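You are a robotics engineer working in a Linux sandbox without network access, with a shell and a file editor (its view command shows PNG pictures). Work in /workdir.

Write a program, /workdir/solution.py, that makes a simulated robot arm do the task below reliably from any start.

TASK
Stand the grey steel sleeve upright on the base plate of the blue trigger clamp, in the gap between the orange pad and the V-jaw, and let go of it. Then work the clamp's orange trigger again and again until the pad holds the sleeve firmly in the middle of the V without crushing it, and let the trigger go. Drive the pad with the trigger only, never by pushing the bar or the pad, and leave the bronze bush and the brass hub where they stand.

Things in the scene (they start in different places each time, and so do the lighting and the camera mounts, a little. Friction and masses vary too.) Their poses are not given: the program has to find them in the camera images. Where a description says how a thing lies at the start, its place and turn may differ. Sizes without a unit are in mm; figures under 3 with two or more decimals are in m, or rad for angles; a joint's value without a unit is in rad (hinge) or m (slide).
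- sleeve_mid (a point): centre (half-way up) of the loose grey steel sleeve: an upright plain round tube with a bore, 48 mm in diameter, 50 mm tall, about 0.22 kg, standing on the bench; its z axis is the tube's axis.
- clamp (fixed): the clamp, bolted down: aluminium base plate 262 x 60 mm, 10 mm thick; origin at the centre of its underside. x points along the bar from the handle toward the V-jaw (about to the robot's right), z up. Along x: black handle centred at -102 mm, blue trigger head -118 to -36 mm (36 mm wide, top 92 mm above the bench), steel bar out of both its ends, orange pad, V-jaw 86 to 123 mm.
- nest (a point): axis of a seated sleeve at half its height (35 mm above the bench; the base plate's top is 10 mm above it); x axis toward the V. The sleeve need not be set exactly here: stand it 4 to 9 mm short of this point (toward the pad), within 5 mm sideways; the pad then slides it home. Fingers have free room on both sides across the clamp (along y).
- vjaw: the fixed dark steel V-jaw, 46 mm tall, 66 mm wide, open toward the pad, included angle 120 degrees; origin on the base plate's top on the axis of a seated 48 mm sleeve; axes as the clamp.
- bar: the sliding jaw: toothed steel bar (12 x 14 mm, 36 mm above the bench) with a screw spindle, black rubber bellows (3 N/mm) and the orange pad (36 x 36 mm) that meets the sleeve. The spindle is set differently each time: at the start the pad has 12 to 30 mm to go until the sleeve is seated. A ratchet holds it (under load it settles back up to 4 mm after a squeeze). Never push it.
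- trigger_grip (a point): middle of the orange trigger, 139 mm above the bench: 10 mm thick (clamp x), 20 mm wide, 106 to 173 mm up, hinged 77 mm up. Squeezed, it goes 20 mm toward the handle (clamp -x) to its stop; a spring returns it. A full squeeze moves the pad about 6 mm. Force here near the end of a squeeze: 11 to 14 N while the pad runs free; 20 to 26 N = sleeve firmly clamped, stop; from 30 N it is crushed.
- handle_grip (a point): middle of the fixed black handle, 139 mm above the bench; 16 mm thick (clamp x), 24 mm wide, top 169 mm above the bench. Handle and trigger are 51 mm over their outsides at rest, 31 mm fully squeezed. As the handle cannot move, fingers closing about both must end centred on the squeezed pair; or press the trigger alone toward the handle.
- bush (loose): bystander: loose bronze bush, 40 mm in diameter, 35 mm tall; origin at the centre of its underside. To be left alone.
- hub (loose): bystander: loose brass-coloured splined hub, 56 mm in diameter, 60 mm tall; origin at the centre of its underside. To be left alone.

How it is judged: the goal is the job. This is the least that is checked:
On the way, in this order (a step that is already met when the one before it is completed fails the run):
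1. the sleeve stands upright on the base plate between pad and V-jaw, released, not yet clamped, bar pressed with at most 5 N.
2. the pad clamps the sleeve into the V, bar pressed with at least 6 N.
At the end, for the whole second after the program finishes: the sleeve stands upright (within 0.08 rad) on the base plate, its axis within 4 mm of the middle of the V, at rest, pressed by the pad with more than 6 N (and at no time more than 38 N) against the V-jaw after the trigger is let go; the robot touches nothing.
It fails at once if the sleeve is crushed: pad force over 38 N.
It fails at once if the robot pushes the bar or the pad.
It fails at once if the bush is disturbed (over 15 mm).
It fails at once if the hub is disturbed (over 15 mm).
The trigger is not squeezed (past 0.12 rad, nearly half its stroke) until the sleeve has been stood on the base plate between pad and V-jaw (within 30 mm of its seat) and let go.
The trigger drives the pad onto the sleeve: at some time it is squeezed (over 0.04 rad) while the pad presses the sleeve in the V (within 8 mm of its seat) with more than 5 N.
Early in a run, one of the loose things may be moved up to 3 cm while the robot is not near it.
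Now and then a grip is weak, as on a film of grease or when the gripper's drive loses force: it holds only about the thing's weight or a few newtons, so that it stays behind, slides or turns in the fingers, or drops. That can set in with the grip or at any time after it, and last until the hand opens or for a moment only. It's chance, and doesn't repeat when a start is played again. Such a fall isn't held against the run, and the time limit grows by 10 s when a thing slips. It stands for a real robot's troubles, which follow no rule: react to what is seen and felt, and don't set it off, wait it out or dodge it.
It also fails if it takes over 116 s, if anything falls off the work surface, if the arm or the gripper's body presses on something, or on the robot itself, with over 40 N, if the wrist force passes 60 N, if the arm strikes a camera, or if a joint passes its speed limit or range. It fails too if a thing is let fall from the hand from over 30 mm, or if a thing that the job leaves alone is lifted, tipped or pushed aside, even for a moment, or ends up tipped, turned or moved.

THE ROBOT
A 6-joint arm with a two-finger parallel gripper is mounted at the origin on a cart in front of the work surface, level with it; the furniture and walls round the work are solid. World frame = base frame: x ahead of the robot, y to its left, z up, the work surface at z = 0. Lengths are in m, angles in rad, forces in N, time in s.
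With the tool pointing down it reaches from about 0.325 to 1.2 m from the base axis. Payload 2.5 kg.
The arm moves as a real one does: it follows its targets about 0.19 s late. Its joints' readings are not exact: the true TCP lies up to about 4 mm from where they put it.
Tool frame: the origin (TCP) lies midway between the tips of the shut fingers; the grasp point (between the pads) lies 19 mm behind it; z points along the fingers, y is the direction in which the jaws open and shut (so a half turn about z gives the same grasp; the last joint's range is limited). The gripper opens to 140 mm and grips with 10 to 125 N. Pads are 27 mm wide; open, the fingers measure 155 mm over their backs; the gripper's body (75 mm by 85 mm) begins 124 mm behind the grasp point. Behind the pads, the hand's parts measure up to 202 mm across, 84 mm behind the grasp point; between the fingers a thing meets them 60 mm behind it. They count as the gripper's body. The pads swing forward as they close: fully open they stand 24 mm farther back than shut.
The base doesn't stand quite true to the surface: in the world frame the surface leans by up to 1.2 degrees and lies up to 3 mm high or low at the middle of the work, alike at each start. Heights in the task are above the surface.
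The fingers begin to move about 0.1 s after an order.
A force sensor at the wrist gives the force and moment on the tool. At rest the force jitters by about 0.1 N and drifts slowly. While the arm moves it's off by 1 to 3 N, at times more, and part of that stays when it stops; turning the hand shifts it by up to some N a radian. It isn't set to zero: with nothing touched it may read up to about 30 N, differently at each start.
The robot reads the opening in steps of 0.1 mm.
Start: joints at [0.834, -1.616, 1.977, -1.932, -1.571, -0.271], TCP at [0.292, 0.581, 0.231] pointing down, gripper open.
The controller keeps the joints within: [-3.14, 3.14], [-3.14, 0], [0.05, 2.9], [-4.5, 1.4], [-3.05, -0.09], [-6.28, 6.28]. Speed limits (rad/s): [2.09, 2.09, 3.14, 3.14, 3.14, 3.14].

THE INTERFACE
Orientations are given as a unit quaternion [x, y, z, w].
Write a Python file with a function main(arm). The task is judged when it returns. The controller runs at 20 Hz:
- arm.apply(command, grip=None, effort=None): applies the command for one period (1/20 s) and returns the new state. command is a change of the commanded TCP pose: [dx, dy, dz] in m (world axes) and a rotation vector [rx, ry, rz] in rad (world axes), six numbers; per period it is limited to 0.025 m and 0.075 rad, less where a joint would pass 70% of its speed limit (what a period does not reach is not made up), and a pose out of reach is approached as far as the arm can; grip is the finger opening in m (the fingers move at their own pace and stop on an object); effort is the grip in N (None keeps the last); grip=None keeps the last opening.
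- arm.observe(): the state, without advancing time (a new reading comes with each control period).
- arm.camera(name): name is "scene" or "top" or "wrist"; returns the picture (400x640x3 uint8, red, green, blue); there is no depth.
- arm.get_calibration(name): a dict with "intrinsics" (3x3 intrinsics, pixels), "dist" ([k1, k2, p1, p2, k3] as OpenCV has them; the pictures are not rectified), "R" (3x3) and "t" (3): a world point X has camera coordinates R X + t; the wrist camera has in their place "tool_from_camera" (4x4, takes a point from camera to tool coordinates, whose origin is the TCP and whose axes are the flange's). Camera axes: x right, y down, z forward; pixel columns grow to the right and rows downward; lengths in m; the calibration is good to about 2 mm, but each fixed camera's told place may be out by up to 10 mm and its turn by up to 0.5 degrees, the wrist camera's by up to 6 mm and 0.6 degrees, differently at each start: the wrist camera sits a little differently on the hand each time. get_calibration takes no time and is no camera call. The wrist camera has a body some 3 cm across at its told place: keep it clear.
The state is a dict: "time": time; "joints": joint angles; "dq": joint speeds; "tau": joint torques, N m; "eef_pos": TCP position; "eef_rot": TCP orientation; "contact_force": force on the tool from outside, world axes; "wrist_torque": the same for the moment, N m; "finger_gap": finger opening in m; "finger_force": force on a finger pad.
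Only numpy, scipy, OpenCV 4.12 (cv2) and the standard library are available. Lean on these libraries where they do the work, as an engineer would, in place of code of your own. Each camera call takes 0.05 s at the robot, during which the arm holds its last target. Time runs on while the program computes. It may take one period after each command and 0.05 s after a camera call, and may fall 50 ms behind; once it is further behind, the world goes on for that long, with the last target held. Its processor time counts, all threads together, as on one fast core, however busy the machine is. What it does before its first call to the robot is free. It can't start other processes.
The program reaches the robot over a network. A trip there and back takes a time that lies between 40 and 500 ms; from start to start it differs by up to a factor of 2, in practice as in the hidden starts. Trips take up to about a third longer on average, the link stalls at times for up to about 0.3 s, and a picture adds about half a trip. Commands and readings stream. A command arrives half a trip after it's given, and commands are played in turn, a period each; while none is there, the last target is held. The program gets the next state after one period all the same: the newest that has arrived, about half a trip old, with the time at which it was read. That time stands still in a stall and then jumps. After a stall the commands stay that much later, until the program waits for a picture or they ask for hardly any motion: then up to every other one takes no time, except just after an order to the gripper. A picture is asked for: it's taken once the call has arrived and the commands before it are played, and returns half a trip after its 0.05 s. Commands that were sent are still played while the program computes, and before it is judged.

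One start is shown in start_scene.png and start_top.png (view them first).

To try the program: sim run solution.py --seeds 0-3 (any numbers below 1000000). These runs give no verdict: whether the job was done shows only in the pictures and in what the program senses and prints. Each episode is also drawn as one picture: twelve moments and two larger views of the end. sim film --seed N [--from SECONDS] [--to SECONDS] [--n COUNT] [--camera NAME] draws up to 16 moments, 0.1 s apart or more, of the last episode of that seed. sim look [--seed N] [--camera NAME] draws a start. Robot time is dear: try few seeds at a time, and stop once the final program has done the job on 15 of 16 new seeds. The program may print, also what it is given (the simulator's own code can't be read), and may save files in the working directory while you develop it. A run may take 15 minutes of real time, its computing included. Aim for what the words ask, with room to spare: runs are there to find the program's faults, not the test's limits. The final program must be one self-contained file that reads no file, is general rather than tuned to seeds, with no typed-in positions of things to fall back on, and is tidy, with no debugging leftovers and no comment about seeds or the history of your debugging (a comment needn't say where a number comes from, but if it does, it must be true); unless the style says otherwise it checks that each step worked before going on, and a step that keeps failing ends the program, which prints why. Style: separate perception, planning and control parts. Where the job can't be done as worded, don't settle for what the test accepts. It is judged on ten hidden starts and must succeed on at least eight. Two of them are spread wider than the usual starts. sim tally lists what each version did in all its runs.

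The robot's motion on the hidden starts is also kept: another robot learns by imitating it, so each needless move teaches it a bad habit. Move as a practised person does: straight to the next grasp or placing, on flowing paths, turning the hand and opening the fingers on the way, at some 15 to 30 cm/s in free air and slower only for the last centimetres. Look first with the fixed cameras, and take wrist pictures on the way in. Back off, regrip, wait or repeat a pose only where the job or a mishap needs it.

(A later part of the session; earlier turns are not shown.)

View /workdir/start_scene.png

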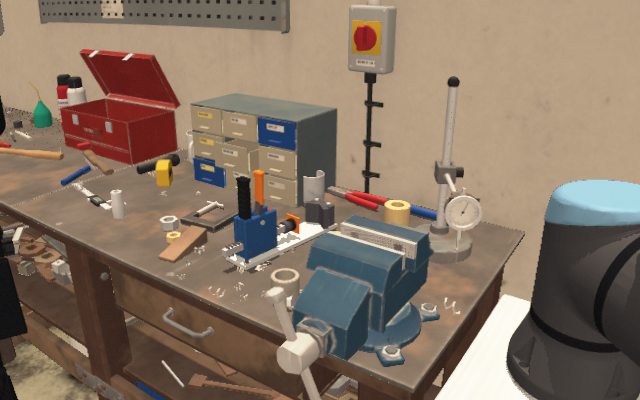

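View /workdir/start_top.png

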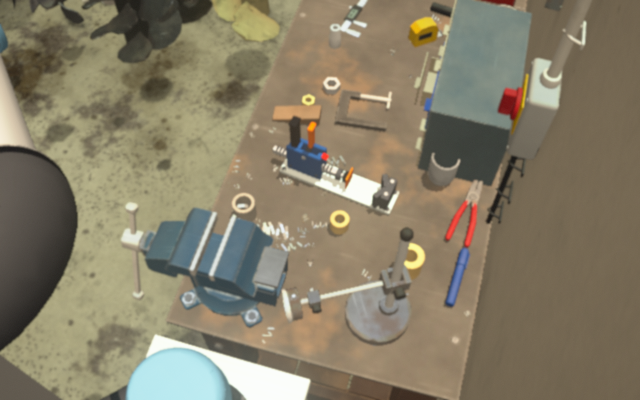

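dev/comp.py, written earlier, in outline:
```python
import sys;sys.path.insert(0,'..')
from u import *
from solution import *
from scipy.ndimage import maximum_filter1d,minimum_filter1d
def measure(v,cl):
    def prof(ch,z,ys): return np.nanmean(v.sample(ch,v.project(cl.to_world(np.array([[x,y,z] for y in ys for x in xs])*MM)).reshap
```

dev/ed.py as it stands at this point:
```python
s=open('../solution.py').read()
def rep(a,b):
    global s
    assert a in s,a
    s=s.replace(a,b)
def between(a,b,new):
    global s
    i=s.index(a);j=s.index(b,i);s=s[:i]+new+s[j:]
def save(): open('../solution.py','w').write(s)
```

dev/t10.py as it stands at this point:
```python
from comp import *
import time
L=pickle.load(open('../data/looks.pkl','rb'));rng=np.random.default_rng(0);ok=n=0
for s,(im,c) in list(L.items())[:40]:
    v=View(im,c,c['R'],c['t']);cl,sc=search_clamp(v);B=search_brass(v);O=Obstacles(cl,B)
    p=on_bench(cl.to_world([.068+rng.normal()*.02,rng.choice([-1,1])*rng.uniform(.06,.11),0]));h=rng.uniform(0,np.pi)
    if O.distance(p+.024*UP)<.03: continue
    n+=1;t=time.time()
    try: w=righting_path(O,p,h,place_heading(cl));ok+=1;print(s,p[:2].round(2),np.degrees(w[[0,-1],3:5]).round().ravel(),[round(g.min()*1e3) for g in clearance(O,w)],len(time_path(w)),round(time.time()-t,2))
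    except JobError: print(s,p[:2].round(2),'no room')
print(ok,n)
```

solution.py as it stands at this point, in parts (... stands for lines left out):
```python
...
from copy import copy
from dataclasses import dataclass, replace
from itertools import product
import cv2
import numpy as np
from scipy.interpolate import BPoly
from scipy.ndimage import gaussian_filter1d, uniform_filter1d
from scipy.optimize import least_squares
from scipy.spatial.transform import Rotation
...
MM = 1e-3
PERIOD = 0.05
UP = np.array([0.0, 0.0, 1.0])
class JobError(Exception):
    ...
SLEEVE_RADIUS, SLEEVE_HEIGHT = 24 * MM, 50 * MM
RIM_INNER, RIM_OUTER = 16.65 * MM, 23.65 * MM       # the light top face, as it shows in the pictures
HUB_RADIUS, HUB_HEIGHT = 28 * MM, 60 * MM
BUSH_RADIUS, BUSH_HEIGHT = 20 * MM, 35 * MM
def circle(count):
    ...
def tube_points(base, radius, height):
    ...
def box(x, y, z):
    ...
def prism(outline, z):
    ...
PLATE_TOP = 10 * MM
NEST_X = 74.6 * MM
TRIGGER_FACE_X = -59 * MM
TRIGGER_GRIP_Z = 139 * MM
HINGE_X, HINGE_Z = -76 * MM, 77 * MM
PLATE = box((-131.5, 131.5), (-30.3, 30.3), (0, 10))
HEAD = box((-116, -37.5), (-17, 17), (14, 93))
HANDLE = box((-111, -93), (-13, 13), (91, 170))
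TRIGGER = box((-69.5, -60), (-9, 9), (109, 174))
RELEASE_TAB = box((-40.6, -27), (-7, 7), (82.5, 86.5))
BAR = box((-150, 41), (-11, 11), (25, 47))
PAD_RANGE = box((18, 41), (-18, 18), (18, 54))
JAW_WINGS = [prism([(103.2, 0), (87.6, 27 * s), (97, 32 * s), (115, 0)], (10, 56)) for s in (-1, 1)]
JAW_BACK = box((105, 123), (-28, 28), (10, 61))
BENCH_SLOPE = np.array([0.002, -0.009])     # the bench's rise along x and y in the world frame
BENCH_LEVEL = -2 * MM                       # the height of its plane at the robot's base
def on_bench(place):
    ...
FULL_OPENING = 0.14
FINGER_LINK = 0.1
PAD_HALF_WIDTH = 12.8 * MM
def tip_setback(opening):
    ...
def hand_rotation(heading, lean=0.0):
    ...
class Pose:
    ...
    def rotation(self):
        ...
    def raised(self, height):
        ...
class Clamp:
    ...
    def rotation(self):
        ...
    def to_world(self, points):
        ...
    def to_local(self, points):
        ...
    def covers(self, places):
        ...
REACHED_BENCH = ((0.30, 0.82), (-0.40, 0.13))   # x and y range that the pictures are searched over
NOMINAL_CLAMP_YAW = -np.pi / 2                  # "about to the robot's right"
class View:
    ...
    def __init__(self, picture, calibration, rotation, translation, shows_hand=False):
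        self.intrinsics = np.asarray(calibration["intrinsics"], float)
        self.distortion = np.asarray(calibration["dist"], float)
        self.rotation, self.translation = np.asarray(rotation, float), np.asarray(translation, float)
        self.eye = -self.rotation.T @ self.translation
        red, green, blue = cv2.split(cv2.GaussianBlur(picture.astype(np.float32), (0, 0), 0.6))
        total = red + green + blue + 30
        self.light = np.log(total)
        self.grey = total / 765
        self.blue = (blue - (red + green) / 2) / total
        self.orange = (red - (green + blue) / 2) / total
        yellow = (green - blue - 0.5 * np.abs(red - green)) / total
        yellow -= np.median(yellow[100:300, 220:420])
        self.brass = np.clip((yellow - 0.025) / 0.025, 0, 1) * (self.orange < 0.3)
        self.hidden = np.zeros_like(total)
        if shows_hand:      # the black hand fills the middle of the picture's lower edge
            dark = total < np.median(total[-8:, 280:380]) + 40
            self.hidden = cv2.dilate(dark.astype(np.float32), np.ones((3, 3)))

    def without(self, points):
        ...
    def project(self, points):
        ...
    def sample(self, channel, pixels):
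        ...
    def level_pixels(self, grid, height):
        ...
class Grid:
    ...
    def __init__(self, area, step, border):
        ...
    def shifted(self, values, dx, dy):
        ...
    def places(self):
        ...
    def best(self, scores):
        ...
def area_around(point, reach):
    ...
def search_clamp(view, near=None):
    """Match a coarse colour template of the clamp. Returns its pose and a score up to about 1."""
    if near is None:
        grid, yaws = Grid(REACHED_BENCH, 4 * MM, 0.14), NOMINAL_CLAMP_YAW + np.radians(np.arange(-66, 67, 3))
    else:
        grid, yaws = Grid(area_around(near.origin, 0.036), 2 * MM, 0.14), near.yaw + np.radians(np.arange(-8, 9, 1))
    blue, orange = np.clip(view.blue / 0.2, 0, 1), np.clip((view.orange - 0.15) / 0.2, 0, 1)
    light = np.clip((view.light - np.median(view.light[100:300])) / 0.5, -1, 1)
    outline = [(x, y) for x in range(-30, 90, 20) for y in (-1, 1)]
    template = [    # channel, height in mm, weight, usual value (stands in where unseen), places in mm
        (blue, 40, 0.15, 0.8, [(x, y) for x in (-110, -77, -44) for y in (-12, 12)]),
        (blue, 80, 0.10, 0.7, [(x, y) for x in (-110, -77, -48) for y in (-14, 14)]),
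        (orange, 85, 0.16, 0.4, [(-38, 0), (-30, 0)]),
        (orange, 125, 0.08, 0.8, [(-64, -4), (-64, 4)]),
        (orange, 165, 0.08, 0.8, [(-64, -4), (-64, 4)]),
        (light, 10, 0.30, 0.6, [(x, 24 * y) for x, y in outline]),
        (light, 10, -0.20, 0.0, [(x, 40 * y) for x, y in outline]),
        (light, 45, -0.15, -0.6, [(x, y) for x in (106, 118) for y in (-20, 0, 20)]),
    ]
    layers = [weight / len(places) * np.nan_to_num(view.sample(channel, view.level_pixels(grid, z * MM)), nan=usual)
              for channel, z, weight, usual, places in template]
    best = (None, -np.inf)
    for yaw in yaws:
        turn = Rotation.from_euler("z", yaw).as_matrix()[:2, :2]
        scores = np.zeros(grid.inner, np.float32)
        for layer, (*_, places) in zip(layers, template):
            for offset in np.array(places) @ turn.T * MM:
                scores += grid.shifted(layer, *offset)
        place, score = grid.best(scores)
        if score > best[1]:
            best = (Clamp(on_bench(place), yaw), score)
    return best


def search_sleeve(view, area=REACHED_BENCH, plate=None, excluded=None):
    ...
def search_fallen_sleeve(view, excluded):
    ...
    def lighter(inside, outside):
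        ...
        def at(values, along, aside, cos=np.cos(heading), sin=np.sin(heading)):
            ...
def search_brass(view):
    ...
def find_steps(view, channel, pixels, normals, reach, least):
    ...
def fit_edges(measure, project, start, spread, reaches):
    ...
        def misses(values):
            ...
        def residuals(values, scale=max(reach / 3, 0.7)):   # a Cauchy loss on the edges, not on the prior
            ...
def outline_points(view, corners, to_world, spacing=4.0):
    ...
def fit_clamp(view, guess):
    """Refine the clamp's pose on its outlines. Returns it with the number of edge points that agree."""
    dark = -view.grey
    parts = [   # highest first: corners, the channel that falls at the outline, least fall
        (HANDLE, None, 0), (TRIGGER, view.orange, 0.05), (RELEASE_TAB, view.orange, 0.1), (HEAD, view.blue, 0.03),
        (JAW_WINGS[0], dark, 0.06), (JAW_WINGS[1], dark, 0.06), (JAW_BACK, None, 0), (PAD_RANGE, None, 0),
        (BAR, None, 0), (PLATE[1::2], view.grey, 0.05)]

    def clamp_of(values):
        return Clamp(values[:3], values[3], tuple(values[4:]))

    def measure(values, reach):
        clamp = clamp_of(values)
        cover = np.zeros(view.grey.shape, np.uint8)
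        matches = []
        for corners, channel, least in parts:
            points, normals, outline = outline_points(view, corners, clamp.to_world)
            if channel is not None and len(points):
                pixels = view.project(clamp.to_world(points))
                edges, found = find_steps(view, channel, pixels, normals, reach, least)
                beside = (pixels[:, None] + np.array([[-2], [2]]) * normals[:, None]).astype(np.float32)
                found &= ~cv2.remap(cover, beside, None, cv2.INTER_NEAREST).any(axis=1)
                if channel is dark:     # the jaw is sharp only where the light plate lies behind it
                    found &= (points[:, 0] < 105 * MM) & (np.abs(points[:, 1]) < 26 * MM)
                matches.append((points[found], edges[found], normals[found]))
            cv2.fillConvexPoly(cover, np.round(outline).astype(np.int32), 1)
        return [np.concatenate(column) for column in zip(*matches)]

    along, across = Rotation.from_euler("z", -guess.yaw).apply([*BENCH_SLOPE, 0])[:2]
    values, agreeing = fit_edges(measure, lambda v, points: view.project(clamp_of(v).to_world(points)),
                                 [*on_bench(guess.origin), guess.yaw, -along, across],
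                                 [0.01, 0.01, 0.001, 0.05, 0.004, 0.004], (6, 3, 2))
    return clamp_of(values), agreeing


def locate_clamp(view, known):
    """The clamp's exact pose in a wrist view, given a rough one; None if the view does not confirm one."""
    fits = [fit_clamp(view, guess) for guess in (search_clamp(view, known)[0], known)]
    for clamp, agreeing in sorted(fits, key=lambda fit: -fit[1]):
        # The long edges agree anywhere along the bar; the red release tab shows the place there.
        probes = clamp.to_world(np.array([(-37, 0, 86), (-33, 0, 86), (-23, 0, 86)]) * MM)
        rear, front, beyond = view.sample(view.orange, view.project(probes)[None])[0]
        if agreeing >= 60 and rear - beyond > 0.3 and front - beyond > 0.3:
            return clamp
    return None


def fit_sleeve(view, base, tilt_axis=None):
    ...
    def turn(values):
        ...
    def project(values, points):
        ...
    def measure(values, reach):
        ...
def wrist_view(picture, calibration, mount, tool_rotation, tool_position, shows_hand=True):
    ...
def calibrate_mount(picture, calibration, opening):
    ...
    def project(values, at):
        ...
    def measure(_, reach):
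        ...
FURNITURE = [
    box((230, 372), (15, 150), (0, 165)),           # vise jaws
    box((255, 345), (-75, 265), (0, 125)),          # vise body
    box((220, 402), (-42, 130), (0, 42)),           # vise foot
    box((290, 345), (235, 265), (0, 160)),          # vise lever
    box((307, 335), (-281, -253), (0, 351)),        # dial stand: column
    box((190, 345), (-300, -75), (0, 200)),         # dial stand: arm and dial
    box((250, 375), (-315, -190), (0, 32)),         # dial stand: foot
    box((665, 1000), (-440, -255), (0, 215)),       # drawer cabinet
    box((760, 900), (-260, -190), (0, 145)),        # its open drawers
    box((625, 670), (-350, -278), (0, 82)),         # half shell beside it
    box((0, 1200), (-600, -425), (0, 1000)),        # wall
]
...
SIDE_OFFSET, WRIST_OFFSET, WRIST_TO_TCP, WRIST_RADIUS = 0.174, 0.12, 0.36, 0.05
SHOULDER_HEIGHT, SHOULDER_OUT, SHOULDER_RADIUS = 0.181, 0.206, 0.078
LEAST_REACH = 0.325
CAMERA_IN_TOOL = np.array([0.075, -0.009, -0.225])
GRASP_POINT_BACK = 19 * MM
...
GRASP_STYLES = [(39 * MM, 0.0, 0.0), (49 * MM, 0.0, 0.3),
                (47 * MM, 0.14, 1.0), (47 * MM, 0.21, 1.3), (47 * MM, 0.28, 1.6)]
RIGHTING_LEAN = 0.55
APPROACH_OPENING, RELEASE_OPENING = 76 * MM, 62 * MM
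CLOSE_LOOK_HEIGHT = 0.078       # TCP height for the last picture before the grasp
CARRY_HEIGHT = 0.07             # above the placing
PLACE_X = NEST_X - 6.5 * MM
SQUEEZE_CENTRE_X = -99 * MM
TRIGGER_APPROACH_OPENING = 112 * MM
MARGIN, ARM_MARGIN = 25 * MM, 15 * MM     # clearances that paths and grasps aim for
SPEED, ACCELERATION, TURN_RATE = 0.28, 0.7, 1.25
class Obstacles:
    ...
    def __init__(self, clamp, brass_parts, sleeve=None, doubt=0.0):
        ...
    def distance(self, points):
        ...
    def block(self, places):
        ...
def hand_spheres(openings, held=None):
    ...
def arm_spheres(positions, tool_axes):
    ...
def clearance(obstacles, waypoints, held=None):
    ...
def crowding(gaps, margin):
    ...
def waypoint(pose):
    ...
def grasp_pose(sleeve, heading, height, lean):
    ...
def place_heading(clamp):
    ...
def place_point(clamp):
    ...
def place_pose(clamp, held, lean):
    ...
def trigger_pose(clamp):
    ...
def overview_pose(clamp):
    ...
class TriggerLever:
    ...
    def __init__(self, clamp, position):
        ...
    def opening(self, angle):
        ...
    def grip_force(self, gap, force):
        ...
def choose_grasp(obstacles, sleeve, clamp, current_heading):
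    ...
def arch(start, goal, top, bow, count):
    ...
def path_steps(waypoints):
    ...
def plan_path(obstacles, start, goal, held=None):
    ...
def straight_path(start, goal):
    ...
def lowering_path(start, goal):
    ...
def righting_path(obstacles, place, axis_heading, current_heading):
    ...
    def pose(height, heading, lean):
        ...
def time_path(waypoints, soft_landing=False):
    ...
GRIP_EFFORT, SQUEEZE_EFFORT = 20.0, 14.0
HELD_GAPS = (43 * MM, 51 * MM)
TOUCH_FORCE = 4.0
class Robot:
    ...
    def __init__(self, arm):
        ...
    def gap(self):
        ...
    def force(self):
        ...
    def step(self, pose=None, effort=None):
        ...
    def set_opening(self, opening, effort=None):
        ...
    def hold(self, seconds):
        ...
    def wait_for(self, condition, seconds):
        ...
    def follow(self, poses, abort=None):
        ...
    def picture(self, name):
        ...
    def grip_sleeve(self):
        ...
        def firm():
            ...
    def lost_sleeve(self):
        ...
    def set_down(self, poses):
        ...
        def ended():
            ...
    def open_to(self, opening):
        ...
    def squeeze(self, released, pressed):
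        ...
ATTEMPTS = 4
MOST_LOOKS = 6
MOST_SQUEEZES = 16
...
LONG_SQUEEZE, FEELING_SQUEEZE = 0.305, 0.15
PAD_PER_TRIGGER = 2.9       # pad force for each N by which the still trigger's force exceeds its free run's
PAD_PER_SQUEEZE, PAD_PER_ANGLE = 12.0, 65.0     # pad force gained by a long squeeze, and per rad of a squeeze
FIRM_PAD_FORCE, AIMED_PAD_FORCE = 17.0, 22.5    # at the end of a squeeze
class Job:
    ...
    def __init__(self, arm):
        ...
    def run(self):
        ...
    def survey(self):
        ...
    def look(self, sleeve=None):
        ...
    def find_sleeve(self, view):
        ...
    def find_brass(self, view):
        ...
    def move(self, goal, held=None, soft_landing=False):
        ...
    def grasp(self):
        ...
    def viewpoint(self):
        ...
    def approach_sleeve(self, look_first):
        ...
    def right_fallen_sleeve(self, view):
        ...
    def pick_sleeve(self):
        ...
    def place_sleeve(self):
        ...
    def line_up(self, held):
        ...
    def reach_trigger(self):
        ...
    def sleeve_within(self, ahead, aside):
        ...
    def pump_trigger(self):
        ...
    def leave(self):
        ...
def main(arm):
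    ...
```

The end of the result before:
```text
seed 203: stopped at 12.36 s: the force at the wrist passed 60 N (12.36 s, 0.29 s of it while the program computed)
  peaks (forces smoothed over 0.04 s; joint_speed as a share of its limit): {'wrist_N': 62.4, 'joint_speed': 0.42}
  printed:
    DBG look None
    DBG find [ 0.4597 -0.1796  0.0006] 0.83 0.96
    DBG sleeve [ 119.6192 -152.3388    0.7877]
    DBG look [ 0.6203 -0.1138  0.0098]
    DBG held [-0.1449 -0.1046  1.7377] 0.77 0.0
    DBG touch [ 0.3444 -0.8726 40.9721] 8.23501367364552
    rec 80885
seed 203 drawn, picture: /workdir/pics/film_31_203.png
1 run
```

```bash
cd /workdir/dev; cat ov.py t7.py; python3 - <<'E'
from comp import *
d,cl,V=views('80885');print('top',cl.to_world([NEST_X,0,0]),np.degrees(cl.yaw))
ims=[]
for k,v in enumerate(V):
    s=d['pics'][k+2][2]
    if k==1:
        v=v.without(tube_points(s['eef_pos']-.02*UP,.026,.05))
    g,sc=search_clamp(v,cl);print('search',g.to_world([NEST_X,0,0]),np.degrees(g.yaw),sc)
    for gg in(g,cl,replace(g,origin=g.to_world([.01,0,0])),replace(g,origin=g.to_world([.02,0,0]))):
        c,n=fit_clamp(v,gg);print(c.to_world([NEST_X,0,0]),np.degrees(c.yaw),n,v.sample(v.orange,v.project(c.to_world(np.array([(x,0,86) for x in range(-46,-15,3)])*MM))[None]).round(2))
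    c=locate_clamp(v,cl) or cl
    im=cv2.resize(np.clip(d['pics'][k+2][1][...,::-1]*1.5,0,255).astype(np.uint8),None,fx=2,fy=2)
    for part in(PLATE,HEAD,TRIGGER,RELEASE_TAB,*JAW_WINGS):
        cv2.polylines(im,[cv2.convexHull((v.project(c.to_world(part))*2+.5).astype(np.int32))],True,(0,255,0))
    ims.append(im[:,300:1200])
cv2.imwrite('m.png',np.hstack(ims))
E
```

View /workdir/dev/m.png

```text
from comp import *
import solution as S
ims=[]
for a in sys.argv[1:]:
    f,k=a.split(':');k=int(k);d,cl0,V=views(f);v=V[k];im=d['pics'][k+2][1];s=d['pics'][k+2][2];w=v
    if s['finger_gap']<.05:
        R=Rotation.from_quat(s['eef_rot']);w=v.without(tube_points(s['eef_pos']-R.apply([0,0,.019])-.044*UP,.027,.055))
    cl=locate_clamp(w,cl0);E=[];fs=S.find_steps
    def spy(*a):
        r=fs(*a)
        if a[4]==2:E.append(r[0][r[1]])
        return r
    S.find_steps=spy;fit_clamp(w,cl);S.find_steps=fs;print(cl)
    z=5;o=cv2.resize(im[...,::-1],None,fx=z,fy=z,interpolation=cv2.INTER_CUBIC);q=lambda X:np.round(((v.project(X)+.5)*z-.5)*8).astype(np.int32)
    for P in (PLATE[1::2],TRIGGER,HEAD,RELEASE_TAB,*JAW_WINGS): cv2.polylines(o,[cv2.convexHull(q(cl.to_world(P)))],True,(0,255,0),1,16,3)
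    for p in np.vstack(E):cv2.circle(o,tuple(((p+.5)*z).astype(int)),2,(255,0,255),-1)
    ims.append(o[:1300,270*z:400*z])
cv2.imwrite('m.png',np.hstack(ims))
from comp import *
import glob
rng=np.random.default_rng(0)
for f in sorted(glob.glob('../data/r_*')):
    d,cl0,V=views(f[10:15]);P=d['pics'][2:];print(f[10:15],'top nest',cl0.to_world([NEST_X,0,.01]),round(np.degrees(cl0.yaw)))
    for k,v in enumerate(V[:3]):
        s=P[k][2];w=v
        if k==1:
            R=Rotation.from_quat(s['eef_rot']);w=v.without(tube_points(s['eef_pos']-R.apply([0,0,.019])-.044*UP,.027,.055))
        ref=locate_clamp(w,cl0);res=[]
        for t in range(6):
            c=locate_clamp(w,Clamp(cl0.origin+np.r_[rng.uniform(-.018,.018,2),0],cl0.yaw+rng.uniform(-.05,.05)))
            res.append(None if c is None else -1 if ref is None else round(float(np.linalg.norm((place_point(c)-place_point(ref))[:2])*1e3),1))
        o=''
        if k==0:
            a,sa=search_sleeve(v,excluded=cl0.covers);b,sb=search_sleeve(v,excluded=lambda p:cl0.covers(p)|(np.linalg.norm(p-a[:2],axis=-1)<.012))
            o='sleeve %.2f/%.2f false %.2f/%.2f'%(sa,fit_sleeve(v,a)[1],sb,fit_sleeve(v,b)[1])
        print('   ',k,None if ref is None else (ref.to_world([NEST_X,0,.01]),round(np.degrees(ref.yaw)),fit_clamp(w,ref)[1]),res,o)
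top [ 0.612  -0.1346 -0.0002] -90.0
search [ 0.6154 -0.1366 -0.0002] -92.0 0.6998812556266785
[ 0.6218 -0.1386 -0.0001] -87.12314351285075 34 [[nan nan nan nan nan nan nan nan nan nan nan]]
[ 0.618  -0.1345  0.0005] -87.82527153106764 15 [[nan nan nan nan nan nan nan nan nan nan nan]]
[ 0.6224 -0.1518 -0.0002] -87.28960820495165 39 [[nan nan nan nan nan nan nan nan nan nan nan]]
[ 0.6215 -0.1522  0.    ] -88.01223588930236 33 [[nan nan nan nan nan nan nan nan nan nan nan]]
search [ 0.6252 -0.1084 -0.0005] -86.0 0.8457375764846802
[ 0.6204 -0.1138 -0.0002] -87.55294978668037 89 [[0.3  0.33 0.45 0.44 0.42 0.43 0.42 0.03 0.06 0.03 0.04]]
[ 0.6215 -0.1391  0.0001] -87.5379990856349 95 [[ 0.06  0.03  0.05 -0.14 -0.21 -0.21  0.13  0.57  0.56  0.55  0.51]]
[ 0.6208 -0.122  -0.0001] -87.56785847332145 94 [[ 0.44  0.42  0.43  0.42  0.1   0.04  0.05  0.03  0.06 -0.21 -0.2 ]]
[ 0.6207 -0.1221  0.0001] -87.56843857070845 98 [[ 0.44  0.42  0.43  0.42  0.1   0.04  0.05  0.03  0.05 -0.21 -0.2 ]]
```

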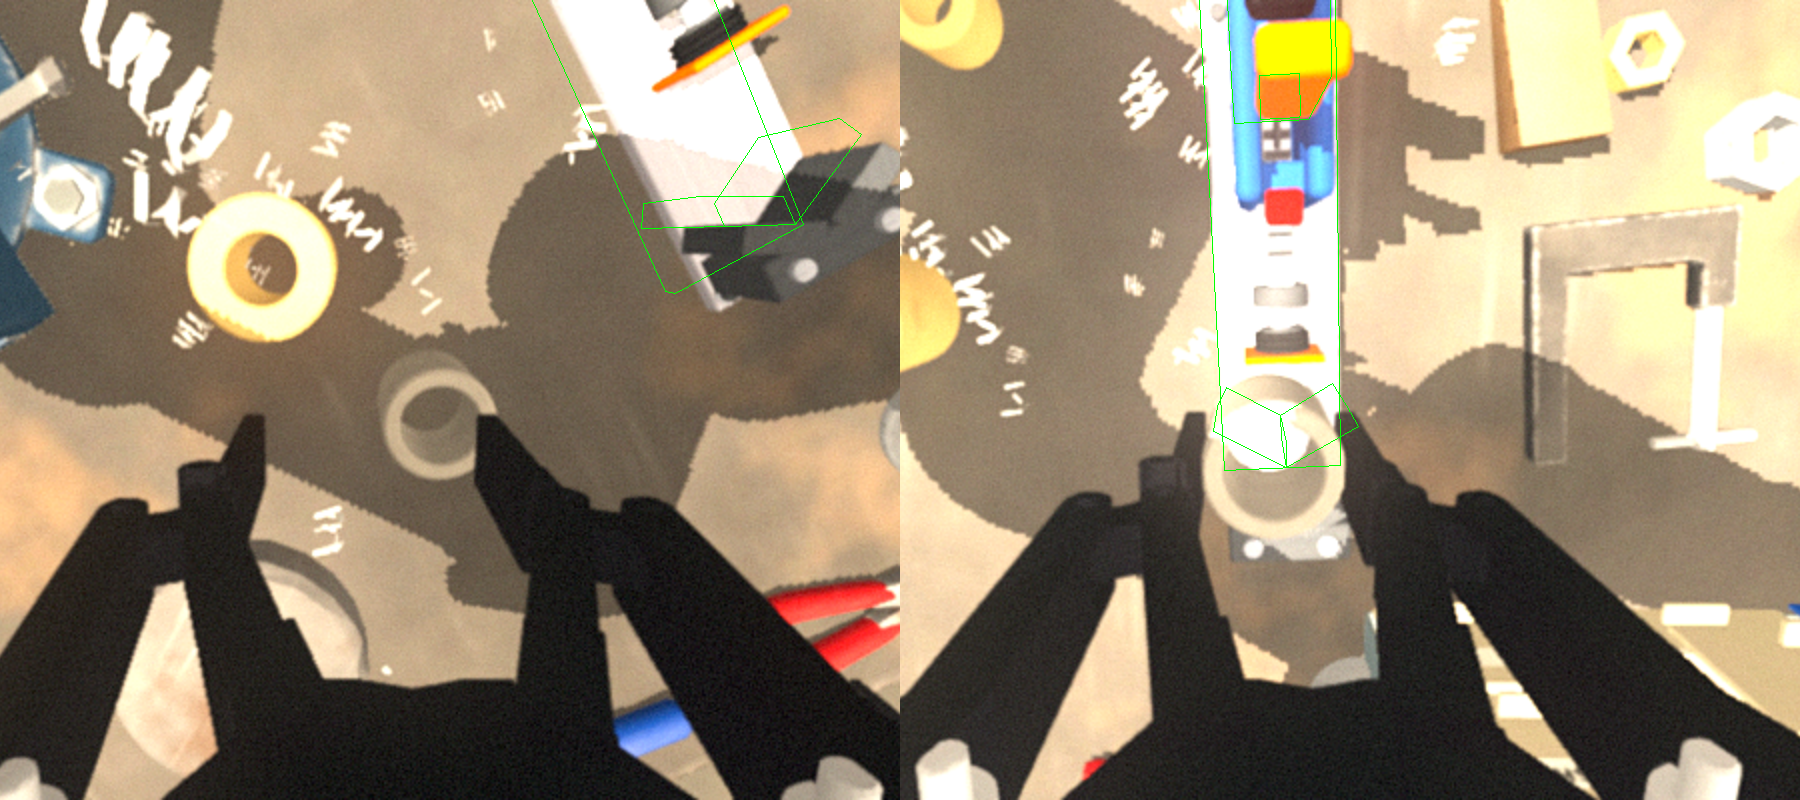

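```bash
cd /workdir/dev; cat > t11.py <<'E'
from comp import *
import glob
def red(im):
    r,g,b=cv2.split(cv2.GaussianBlur(im.astype(np.float32),(0,0),.6));return (r-2*g+b)/(r+g+b+30)
for f in sorted(glob.glob('../data/r_*')):
    d,cl,V=views(f[10:15]);
    if f[10:15]=='80885': cl=Clamp(cl.origin+[.009,-.017,0],np.radians(-87.5));cl=fit_clamp(V[1],cl)[0]
    else:
        for v in V: cl=locate_clamp(v,cl) or cl
    for k,v in enumerate(V[:3]):
        R=red(d['pics'][k+2][1]);P=v.project(cl.to_world(np.array([(x,0,86) for x in(-48,-44,-37,-33,-23)]+[(-64,0,125),(-64,0,165)])*MM))[None]
        print(f[10:15],k,v.sample(R,P).round(2),v.sample(v.orange,P).round(2))
E
python3 t11.py | grep -v "nan  nan  nan  nan  nan\|nan nan nan nan"
```

```text
19611 0 [[ 0.05  0.06  0.42  0.44 -0.   -0.21 -0.21]] [[-0.17 -0.15  0.5   0.51  0.04  0.36  0.36]]
19611 1 [[ 0.14  0.14  0.45  0.46  0.01  0.14 -0.2 ]] [[0.33 0.34 0.53 0.53 0.06 0.4  0.37]]
19611 2 [[ 0.06  0.07  0.37  0.36 -0.02  0.13   nan]] [[-0.12 -0.12  0.42  0.41  0.03  0.45   nan]]
36621 0 [[ 0.02 -0.01  0.77  0.84  0.    0.12 -0.38]] [[-0.27 -0.3   0.83  0.87 -0.01  0.5   0.28]]
36621 1 [[-0.04 -0.04  0.76  0.8  -0.    0.1  -0.41]] [[-0.29 -0.29  0.83  0.85  0.05  0.49  0.27]]
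36621 2 [[-0.04 -0.06  0.76  0.72  0.   -0.42 -0.42]] [[-0.29 -0.29  0.82  0.81 -0.    0.26  0.26]]
42800 0 [[-0.02 -0.01  0.87  0.84 -0.    0.12 -0.37]] [[-0.27 -0.28  0.88  0.87  0.    0.49  0.28]]
42800 1 [[ 0.08 -0.05  0.72  0.71 -0.    0.13   nan]] [[-0.22 -0.28  0.81  0.81  0.02  0.49   nan]]
42800 2 [[ 0.05  0.07  0.66  0.74 -0.    0.12  0.13]] [[-0.26 -0.26  0.68  0.76  0.    0.49  0.51]]
46667 1 [[ 0.03 -0.    0.88  0.88  0.01   nan   nan]] [[-0.28 -0.28  0.89  0.89  0.04   nan   nan]]
46667 2 [[ 0.03  0.03  0.85  0.86 -0.    0.16  0.11]] [[-0.26 -0.26  0.87  0.87  0.    0.52  0.51]]
53643 0 [[-0.03 -0.02  0.77  0.8  -0.    0.13 -0.26]] [[-0.29 -0.29  0.83  0.85  0.    0.52  0.34]]
53643 1 [[0.04 0.03 0.73 0.71 0.   0.14  nan]] [[-0.27 -0.28  0.77  0.77  0.02  0.52   nan]]
56708 0 [[-0.03 -0.01  0.75  0.74 -0.    0.08 -0.29]] [[-0.27 -0.28  0.82  0.82  0.    0.5   0.32]]
56708 1 [[-0.04 -0.06  0.7   0.71  0.01  0.09   nan]] [[-0.26 -0.27  0.79  0.8   0.01  0.48   nan]]
56708 2 [[-0.03 -0.05  0.69  0.72  0.01  0.1    nan]] [[-0.27 -0.27  0.78  0.8   0.02  0.49   nan]]
65527 1 [[-0.05 -0.04  0.51  0.48 -0.01   nan   nan]] [[-0.24 -0.23  0.52  0.51  0.01   nan   nan]]
65527 2 [[ 0.06  0.05  0.55  0.54 -0.    0.14  0.08]] [[-0.22 -0.22  0.57  0.56 -0.    0.37  0.49]]
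68456 1 [[ 0.05  0.06  0.84  0.85 -0.01  0.15   nan]] [[-0.26 -0.26  0.87  0.87  0.01  0.5    nan]]
68456 2 [[ 0.04  0.05  0.78  0.82 -0.    0.13  0.05]] [[-0.28 -0.28  0.82  0.85 -0.    0.5   0.49]]
73023 0 [[-0.06 -0.08   nan   nan   nan  0.16 -0.37]] [[-0.27 -0.27   nan   nan   nan  0.51  0.29]]
73023 1 [[0.07 0.07 0.74 0.73 0.01  nan  nan]] [[-0.23 -0.28  0.81  0.8   0.02   nan   nan]]
73023 2 [[ 0.06  0.06  0.83  0.88 -0.    0.15  0.03]] [[-0.27 -0.28  0.87  0.89  0.    0.49  0.48]]
74451 0 [[-0.02  0.04  0.66  0.64  0.09   nan   nan]] [[ 0.01 -0.26  0.78  0.77 -0.16   nan   nan]]
74451 1 [[  nan   nan  0.46  0.44 -0.01   nan   nan]] [[ nan  nan 0.55 0.55 0.01  nan  nan]]
80885 1 [[ 0.02  0.01  0.51  0.52  0.    0.15 -0.33]] [[-0.21 -0.21  0.57  0.57  0.03  0.44  0.31]]
81302 0 [[ 0.08  0.07  0.76  0.69 -0.    0.13 -0.29]] [[-0.27 -0.26  0.77  0.72  0.    0.46  0.33]]
81302 1 [[ 0.06  0.09  0.65  0.68 -0.01  0.13   nan]] [[-0.15 -0.27  0.7   0.72  0.02  0.47   nan]]
81302 2 [[ 0.08  0.08  0.74  0.68 -0.01  0.13  0.02]] [[-0.25 -0.26  0.77  0.72  0.02  0.52  0.47]]
82839 1 [[-0.03 -0.06  0.66  0.75  0.    0.12   nan]] [[-0.27 -0.27  0.77  0.83  0.02  0.51   nan]]
82839 2 [[ 0.06  0.27  0.67  0.68 -0.    0.13  0.13]] [[-0.26  0.06  0.69  0.7   0.01  0.51  0.52]]
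84824 1 [[0.06 0.05 0.78 0.8  0.01 0.13  nan]] [[-0.29 -0.29  0.84  0.85  0.01  0.49   nan]]
84824 2 [[ 0.07  0.07  0.82  0.85  0.    0.15 -0.23]] [[-0.29 -0.3   0.86  0.87 -0.    0.51  0.35]]
86599 1 [[-0.08 -0.08  0.88  0.87 -0.     nan   nan]] [[-0.26 -0.26  0.89  0.88  0.     nan   nan]]
86599 2 [[-0.02  0.    0.83  0.85 -0.    0.13 -0.32]] [[-0.28 -0.29  0.86  0.87  0.    0.51  0.31]]
87032 0 [[0.06 0.19 0.77  nan  nan  nan  nan]] [[-0.18  0.25  0.83   nan   nan   nan   nan]]
87032 1 [[ 0.06  0.08  0.8   0.81   nan  0.14 -0.14]] [[-0.31 -0.22  0.85  0.85   nan  0.47  0.4 ]]
91570 0 [[ 0.18  0.07  0.74  0.8  -0.    0.1  -0.19]] [[ 0.1  -0.25  0.81  0.85  0.    0.51  0.37]]
91570 1 [[ 0.02  0.07  0.82  0.78 -0.01  0.11   nan]] [[-0.05 -0.26  0.85  0.83 -0.01  0.49   nan]]
91570 2 [[ 0.08  0.06  0.67  0.69 -0.    0.11  0.1 ]] [[-0.26 -0.27  0.69  0.71  0.02  0.5   0.5 ]]
95294 0 [[ 0.1   0.08  0.55  0.56 -0.    0.15 -0.13]] [[-0.17 -0.23  0.57  0.57 -0.    0.35  0.4 ]]
95294 1 [[0.06 0.07 0.31 0.3  0.   0.13  nan]] [[-0.08 -0.11  0.33  0.31  0.01  0.25   nan]]
95294 2 [[0.08 0.08 0.36 0.35 0.01  nan  nan]] [[-0.15 -0.14  0.37  0.36  0.02   nan   nan]]
```

```bash
cd /workdir/dev; cat > t12.py <<'E'
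from comp import *
L=pickle.load(open('../data/looks.pkl','rb'));o=[]
for s,(im,c) in L.items():
    cl,sc=search_clamp(View(im,c,c['R'],c['t']));o.append([*cl.origin[:2]*1e3,np.degrees(cl.yaw),sc])
np.save(sys.argv[1],o)
E
python3 t12.py a.npy; python3 - <<'E'
from ed import *
rep('''        yellow = (green - blue''','''        self.red = np.clip(self.orange / 0.1 - 1, 0, 1) * (red - 2 * green + blue > 0.7 * self.orange * total)
        yellow = (green - blue''')
rep("(orange, 85, 0.16, 0.4, [(-38, 0), (-30, 0)]),","(view.red, 86, 0.25, 0.3, [(-37, 0), (-33, 0)]),")
between("        probes = clamp.to_world(np.array([(-37","            return clamp\n",
'''        tab = view.project(clamp.to_world(np.array([(-37, 0, 86), (-33, 0, 86)]) * MM))
        if agreeing >= 60 and view.sample(view.red, tab[None]).min() > 0.5:
''')
save()
E
python3 t12.py b.npy; python3 -c "
import numpy as np;a=np.load('a.npy');b=np.load('b.npy');print(np.abs(a-b).max(0),a[:,3].min(),b[:,3].min());print([(i,(b-a)[i].round(2)) for i in range(80) if np.abs(a-b)[i,:3].max()>4.5])"; python3 t7.py
```

```text
[4.         4.         6.         0.15454447] 0.5314509868621826 0.6660647392272949
[(2, array([4.  , 0.  , 6.  , 0.14]))]
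19611 top nest [ 0.5162 -0.2462  0.0106] -96
    0 (array([ 0.5129, -0.2632,  0.0114]), -93, 123) [0.0, 0.1, 0.0, 0.1, 0.1, 0.1] sleeve 1.00/0.99 false 0.45/0.40
    1 (array([ 0.5125, -0.2625,  0.0119]), -93, 156) [0.1, 0.1, 0.1, 0.0, 0.0, 0.0] 
    2 (array([ 0.512 , -0.2626,  0.0106]), -93, 179) [0.0, 0.0, 0.0, 0.0, 0.0, 0.0] 
36621 top nest [ 0.5331 -0.198   0.0104] -129
    0 (array([ 0.5377, -0.2009,  0.01  ]), -129, 156) [0.2, 0.1, 0.2, 0.0, 0.1, 0.3] sleeve 0.95/0.95 false 0.37/0.19
    1 (array([ 0.5382, -0.2008,  0.0107]), -128, 130) [0.0, 0.0, 0.0, 0.0, 0.0, 0.0] 
    2 (array([ 0.5381, -0.2001,  0.0115]), -128, 110) [0.1, 0.1, 0.0, 0.0, 0.0, 0.0] 
42800 top nest [ 0.4874 -0.1386  0.0097] -123
    0 (array([ 0.4895, -0.1387,  0.01  ]), -124, 150) [0.0, 0.0, 0.0, 0.0, 0.0, 0.0] sleeve 0.46/0.66 false 0.40/0.39
    1 (array([ 0.4888, -0.1388,  0.0083]), -124, 156) [0.0, 0.1, 0.1, 0.1, 0.0, 0.1] 
    2 (array([ 0.489 , -0.1382,  0.0099]), -124, 127) [0.0, 0.2, 0.0, 0.0, 0.0, 0.0] 
46667 top nest [ 0.5761 -0.0905  0.0093] -93
    0 None [None, None, None, None, None, None] sleeve 1.00/0.94 false 0.24/0.16
    1 (array([ 0.5777, -0.0876,  0.0077]), -92, 118) [0.0, 0.0, 0.0, 0.0, 0.0, 0.0] 
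    2 (array([ 0.5782, -0.0876,  0.0099]), -92, 130) [0.0, 0.0, 0.0, 0.0, 0.0, 0.0] 
53643 top nest [ 0.64   -0.1426  0.0099] -90
    0 (array([ 0.651 , -0.1476,  0.0099]), -84, 190) [0.0, 0.1, 0.1, 0.0, 0.1, 0.0] sleeve 0.94/0.94 false 0.37/0.32
    1 (array([ 0.6515, -0.1474,  0.0095]), -84, 167) [0.0, 0.1, 0.0, 0.0, 0.0, 0.0] 
56708 top nest [ 0.5323 -0.0577  0.0089] -99
    0 (array([ 0.5229, -0.0712,  0.0105]), -99, 182) [0.0, 0.0, 0.0, 0.0, 0.0, 0.0] sleeve 0.52/0.75 false 0.32/0.31
    1 (array([ 0.5232, -0.0714,  0.009 ]), -99, 157) [0.0, 0.0, 0.0, 0.0, 0.0, 0.0] 
    2 (array([ 0.5229, -0.0717,  0.0097]), -99, 180) [0.0, 0.0, 0.0, 0.0, 0.0, 0.0] 
65527 top nest [ 0.5274 -0.2226  0.0106] -123
    0 None [None, None, None, None, None, None] sleeve 0.72/0.85 false 0.44/0.21
    1 (array([ 0.5467, -0.2213,  0.01  ]), -122, 103) [0.0, 0.0, 0.0, 0.0, 0.2, 0.0] 
    2 (array([ 0.5478, -0.2208,  0.0107]), -122, 126) [0.0, 0.0, 0.1, 0.1, 0.0, 0.0] 
68456 top nest [ 0.4842 -0.2542  0.0106] -96
    0 None [None, None, None, None, None, None] sleeve 1.00/1.00 false 0.37/0.19
    1 (array([ 0.4893, -0.2557,  0.009 ]), -93, 157) [0.0, 0.0, 0.0, 0.0, 0.0, 0.0] 
    2 (array([ 0.4909, -0.2557,  0.0112]), -93, 128) [0.0, 0.0, 0.0, 0.0, 2.1, 0.0] 
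73023 top nest [ 0.5613 -0.1976  0.0103] -111
    0 None [None, None, None, None, None, None] sleeve 0.90/0.91 false 0.44/0.29
    1 (array([ 0.5722, -0.1944,  0.0091]), -111, 128) [0.0, 0.0, 0.0, 0.0, 0.0, 0.0] 
    2 (array([ 0.5719, -0.1945,  0.0108]), -111, 127) [0.1, 0.1, 0.1, 0.1, 0.1, 0.1] 
74451 top nest [ 0.6179 -0.0745  0.0092] -63
    0 (array([ 0.6307, -0.0848,  0.0068]), -60, 233) [0.0, 0.0, 0.0, 0.0, 0.0, 0.0] sleeve 0.81/0.88 false 0.40/0.28
    1 (array([ 0.6316, -0.0855,  0.0091]), -59, 92) [0.0, 0.0, 0.0, 0.0, 0.1, 0.0] 
80885 top nest [ 0.612  -0.1306  0.0097] -90
    0 None [None, None, None, None, None, None] sleeve 0.83/0.98 false 0.50/0.32
    1 (array([ 0.622 , -0.1513,  0.01  ]), -88, 137) [0.1, 0.0, 0.0, 0.0, 0.1, 0.0] 
81302 top nest [ 0.644  -0.0826  0.0094] -90
    0 (array([ 0.6395, -0.0883,  0.0105]), -87, 161) [0.0, 0.0, 0.0, 0.0, 0.0, 0.0] sleeve 1.00/1.00 false 0.40/0.33
    1 (array([ 0.6407, -0.0885,  0.0086]), -87, 164) [0.0, 0.0, 0.0, 0.0, 0.0, 0.0] 
    2 (array([ 0.6393, -0.0877,  0.0098]), -87, 131) [0.0, 0.0, 0.0, 0.0, 0.0, 0.0] 
82839 top nest [ 0.5525 -0.113   0.0095] -102
    0 None [None, None, None, None, None, None] sleeve 0.82/0.83 false 0.42/0.27
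    1 (array([ 0.5538, -0.1088,  0.0086]), -102, 152) [0.0, 0.0, 0.0, 0.0, 0.0, 0.0] 
    2 (array([ 0.5544, -0.1083,  0.0097]), -103, 127) [0.1, 0.1, 0.1, 0.1, 0.1, 0.1] 
84824 top nest [ 0.5231 -0.0709  0.009 ] -72
    0 None [None, None, None, None, None, None] sleeve 1.00/1.00 false 0.35/0.22
    1 (array([ 0.5273, -0.0746,  0.0078]), -70, 137) [0.0, 0.0, 0.0, 0.0, 0.0, 0.0] 
    2 (array([ 0.5281, -0.0736,  0.0088]), -70, 126) [0.1, 0.1, 0.1, 0.1, 0.2, 0.1] 
86599 top nest [ 0.5213 -0.1776  0.0101] -111
    0 None [None, None, None, None, None, None] sleeve 1.00/0.98 false 0.20/0.20
    1 (array([ 0.532 , -0.1762,  0.0092]), -110, 100) [0.1, 0.1, 0.1, 0.1, 0.1, 0.0] 
    2 (array([ 0.5346, -0.1768,  0.0106]), -110, 129) [0.0, 0.0, 0.0, 0.0, 0.0, 0.0] 
87032 top nest [ 0.4897 -0.2522  0.0107] -114
    0 None [None, None, None, None, None, None] sleeve 1.00/0.97 false 0.43/0.21
    1 (array([ 0.4942, -0.2598,  0.0111]), -112, 99) [0.0, 0.0, 0.0, 0.0, 0.0, 0.0] 
    2 None [None, None, None, None, None, None] 
91570 top nest [ 0.5413 -0.1496  0.0099] -111
    0 (array([ 0.5386, -0.1468,  0.0106]), -110, 120) [0.0, 0.0, 0.0, 0.0, 0.0, 0.0] sleeve 0.87/0.96 false 0.51/0.34
    1 (array([ 0.539 , -0.1475,  0.009 ]), -110, 168) [0.0, 0.0, 0.1, 0.0, 0.0, 0.0] 
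    2 (array([ 0.5405, -0.1465,  0.0105]), -110, 125) [0.0, 0.1, 0.1, 0.1, 0.0, 0.0] 
95294 top nest [ 0.5678 -0.1862  0.0101] -84
    0 (array([ 0.5714, -0.206 ,  0.0096]), -83, 170) [0.1, 0.1, 0.1, 0.0, 0.2, 0.0] sleeve 1.00/1.00 false 0.39/0.19
    1 (array([ 0.5721, -0.2056,  0.0109]), -83, 154) [0.1, 0.0, 0.1, 0.0, 0.0, 0.1] 
    2 (array([ 0.571, -0.206,  0.011]), -83, 153) [0.0, 0.0, 0.0, 0.0, 0.0, 0.0]
```

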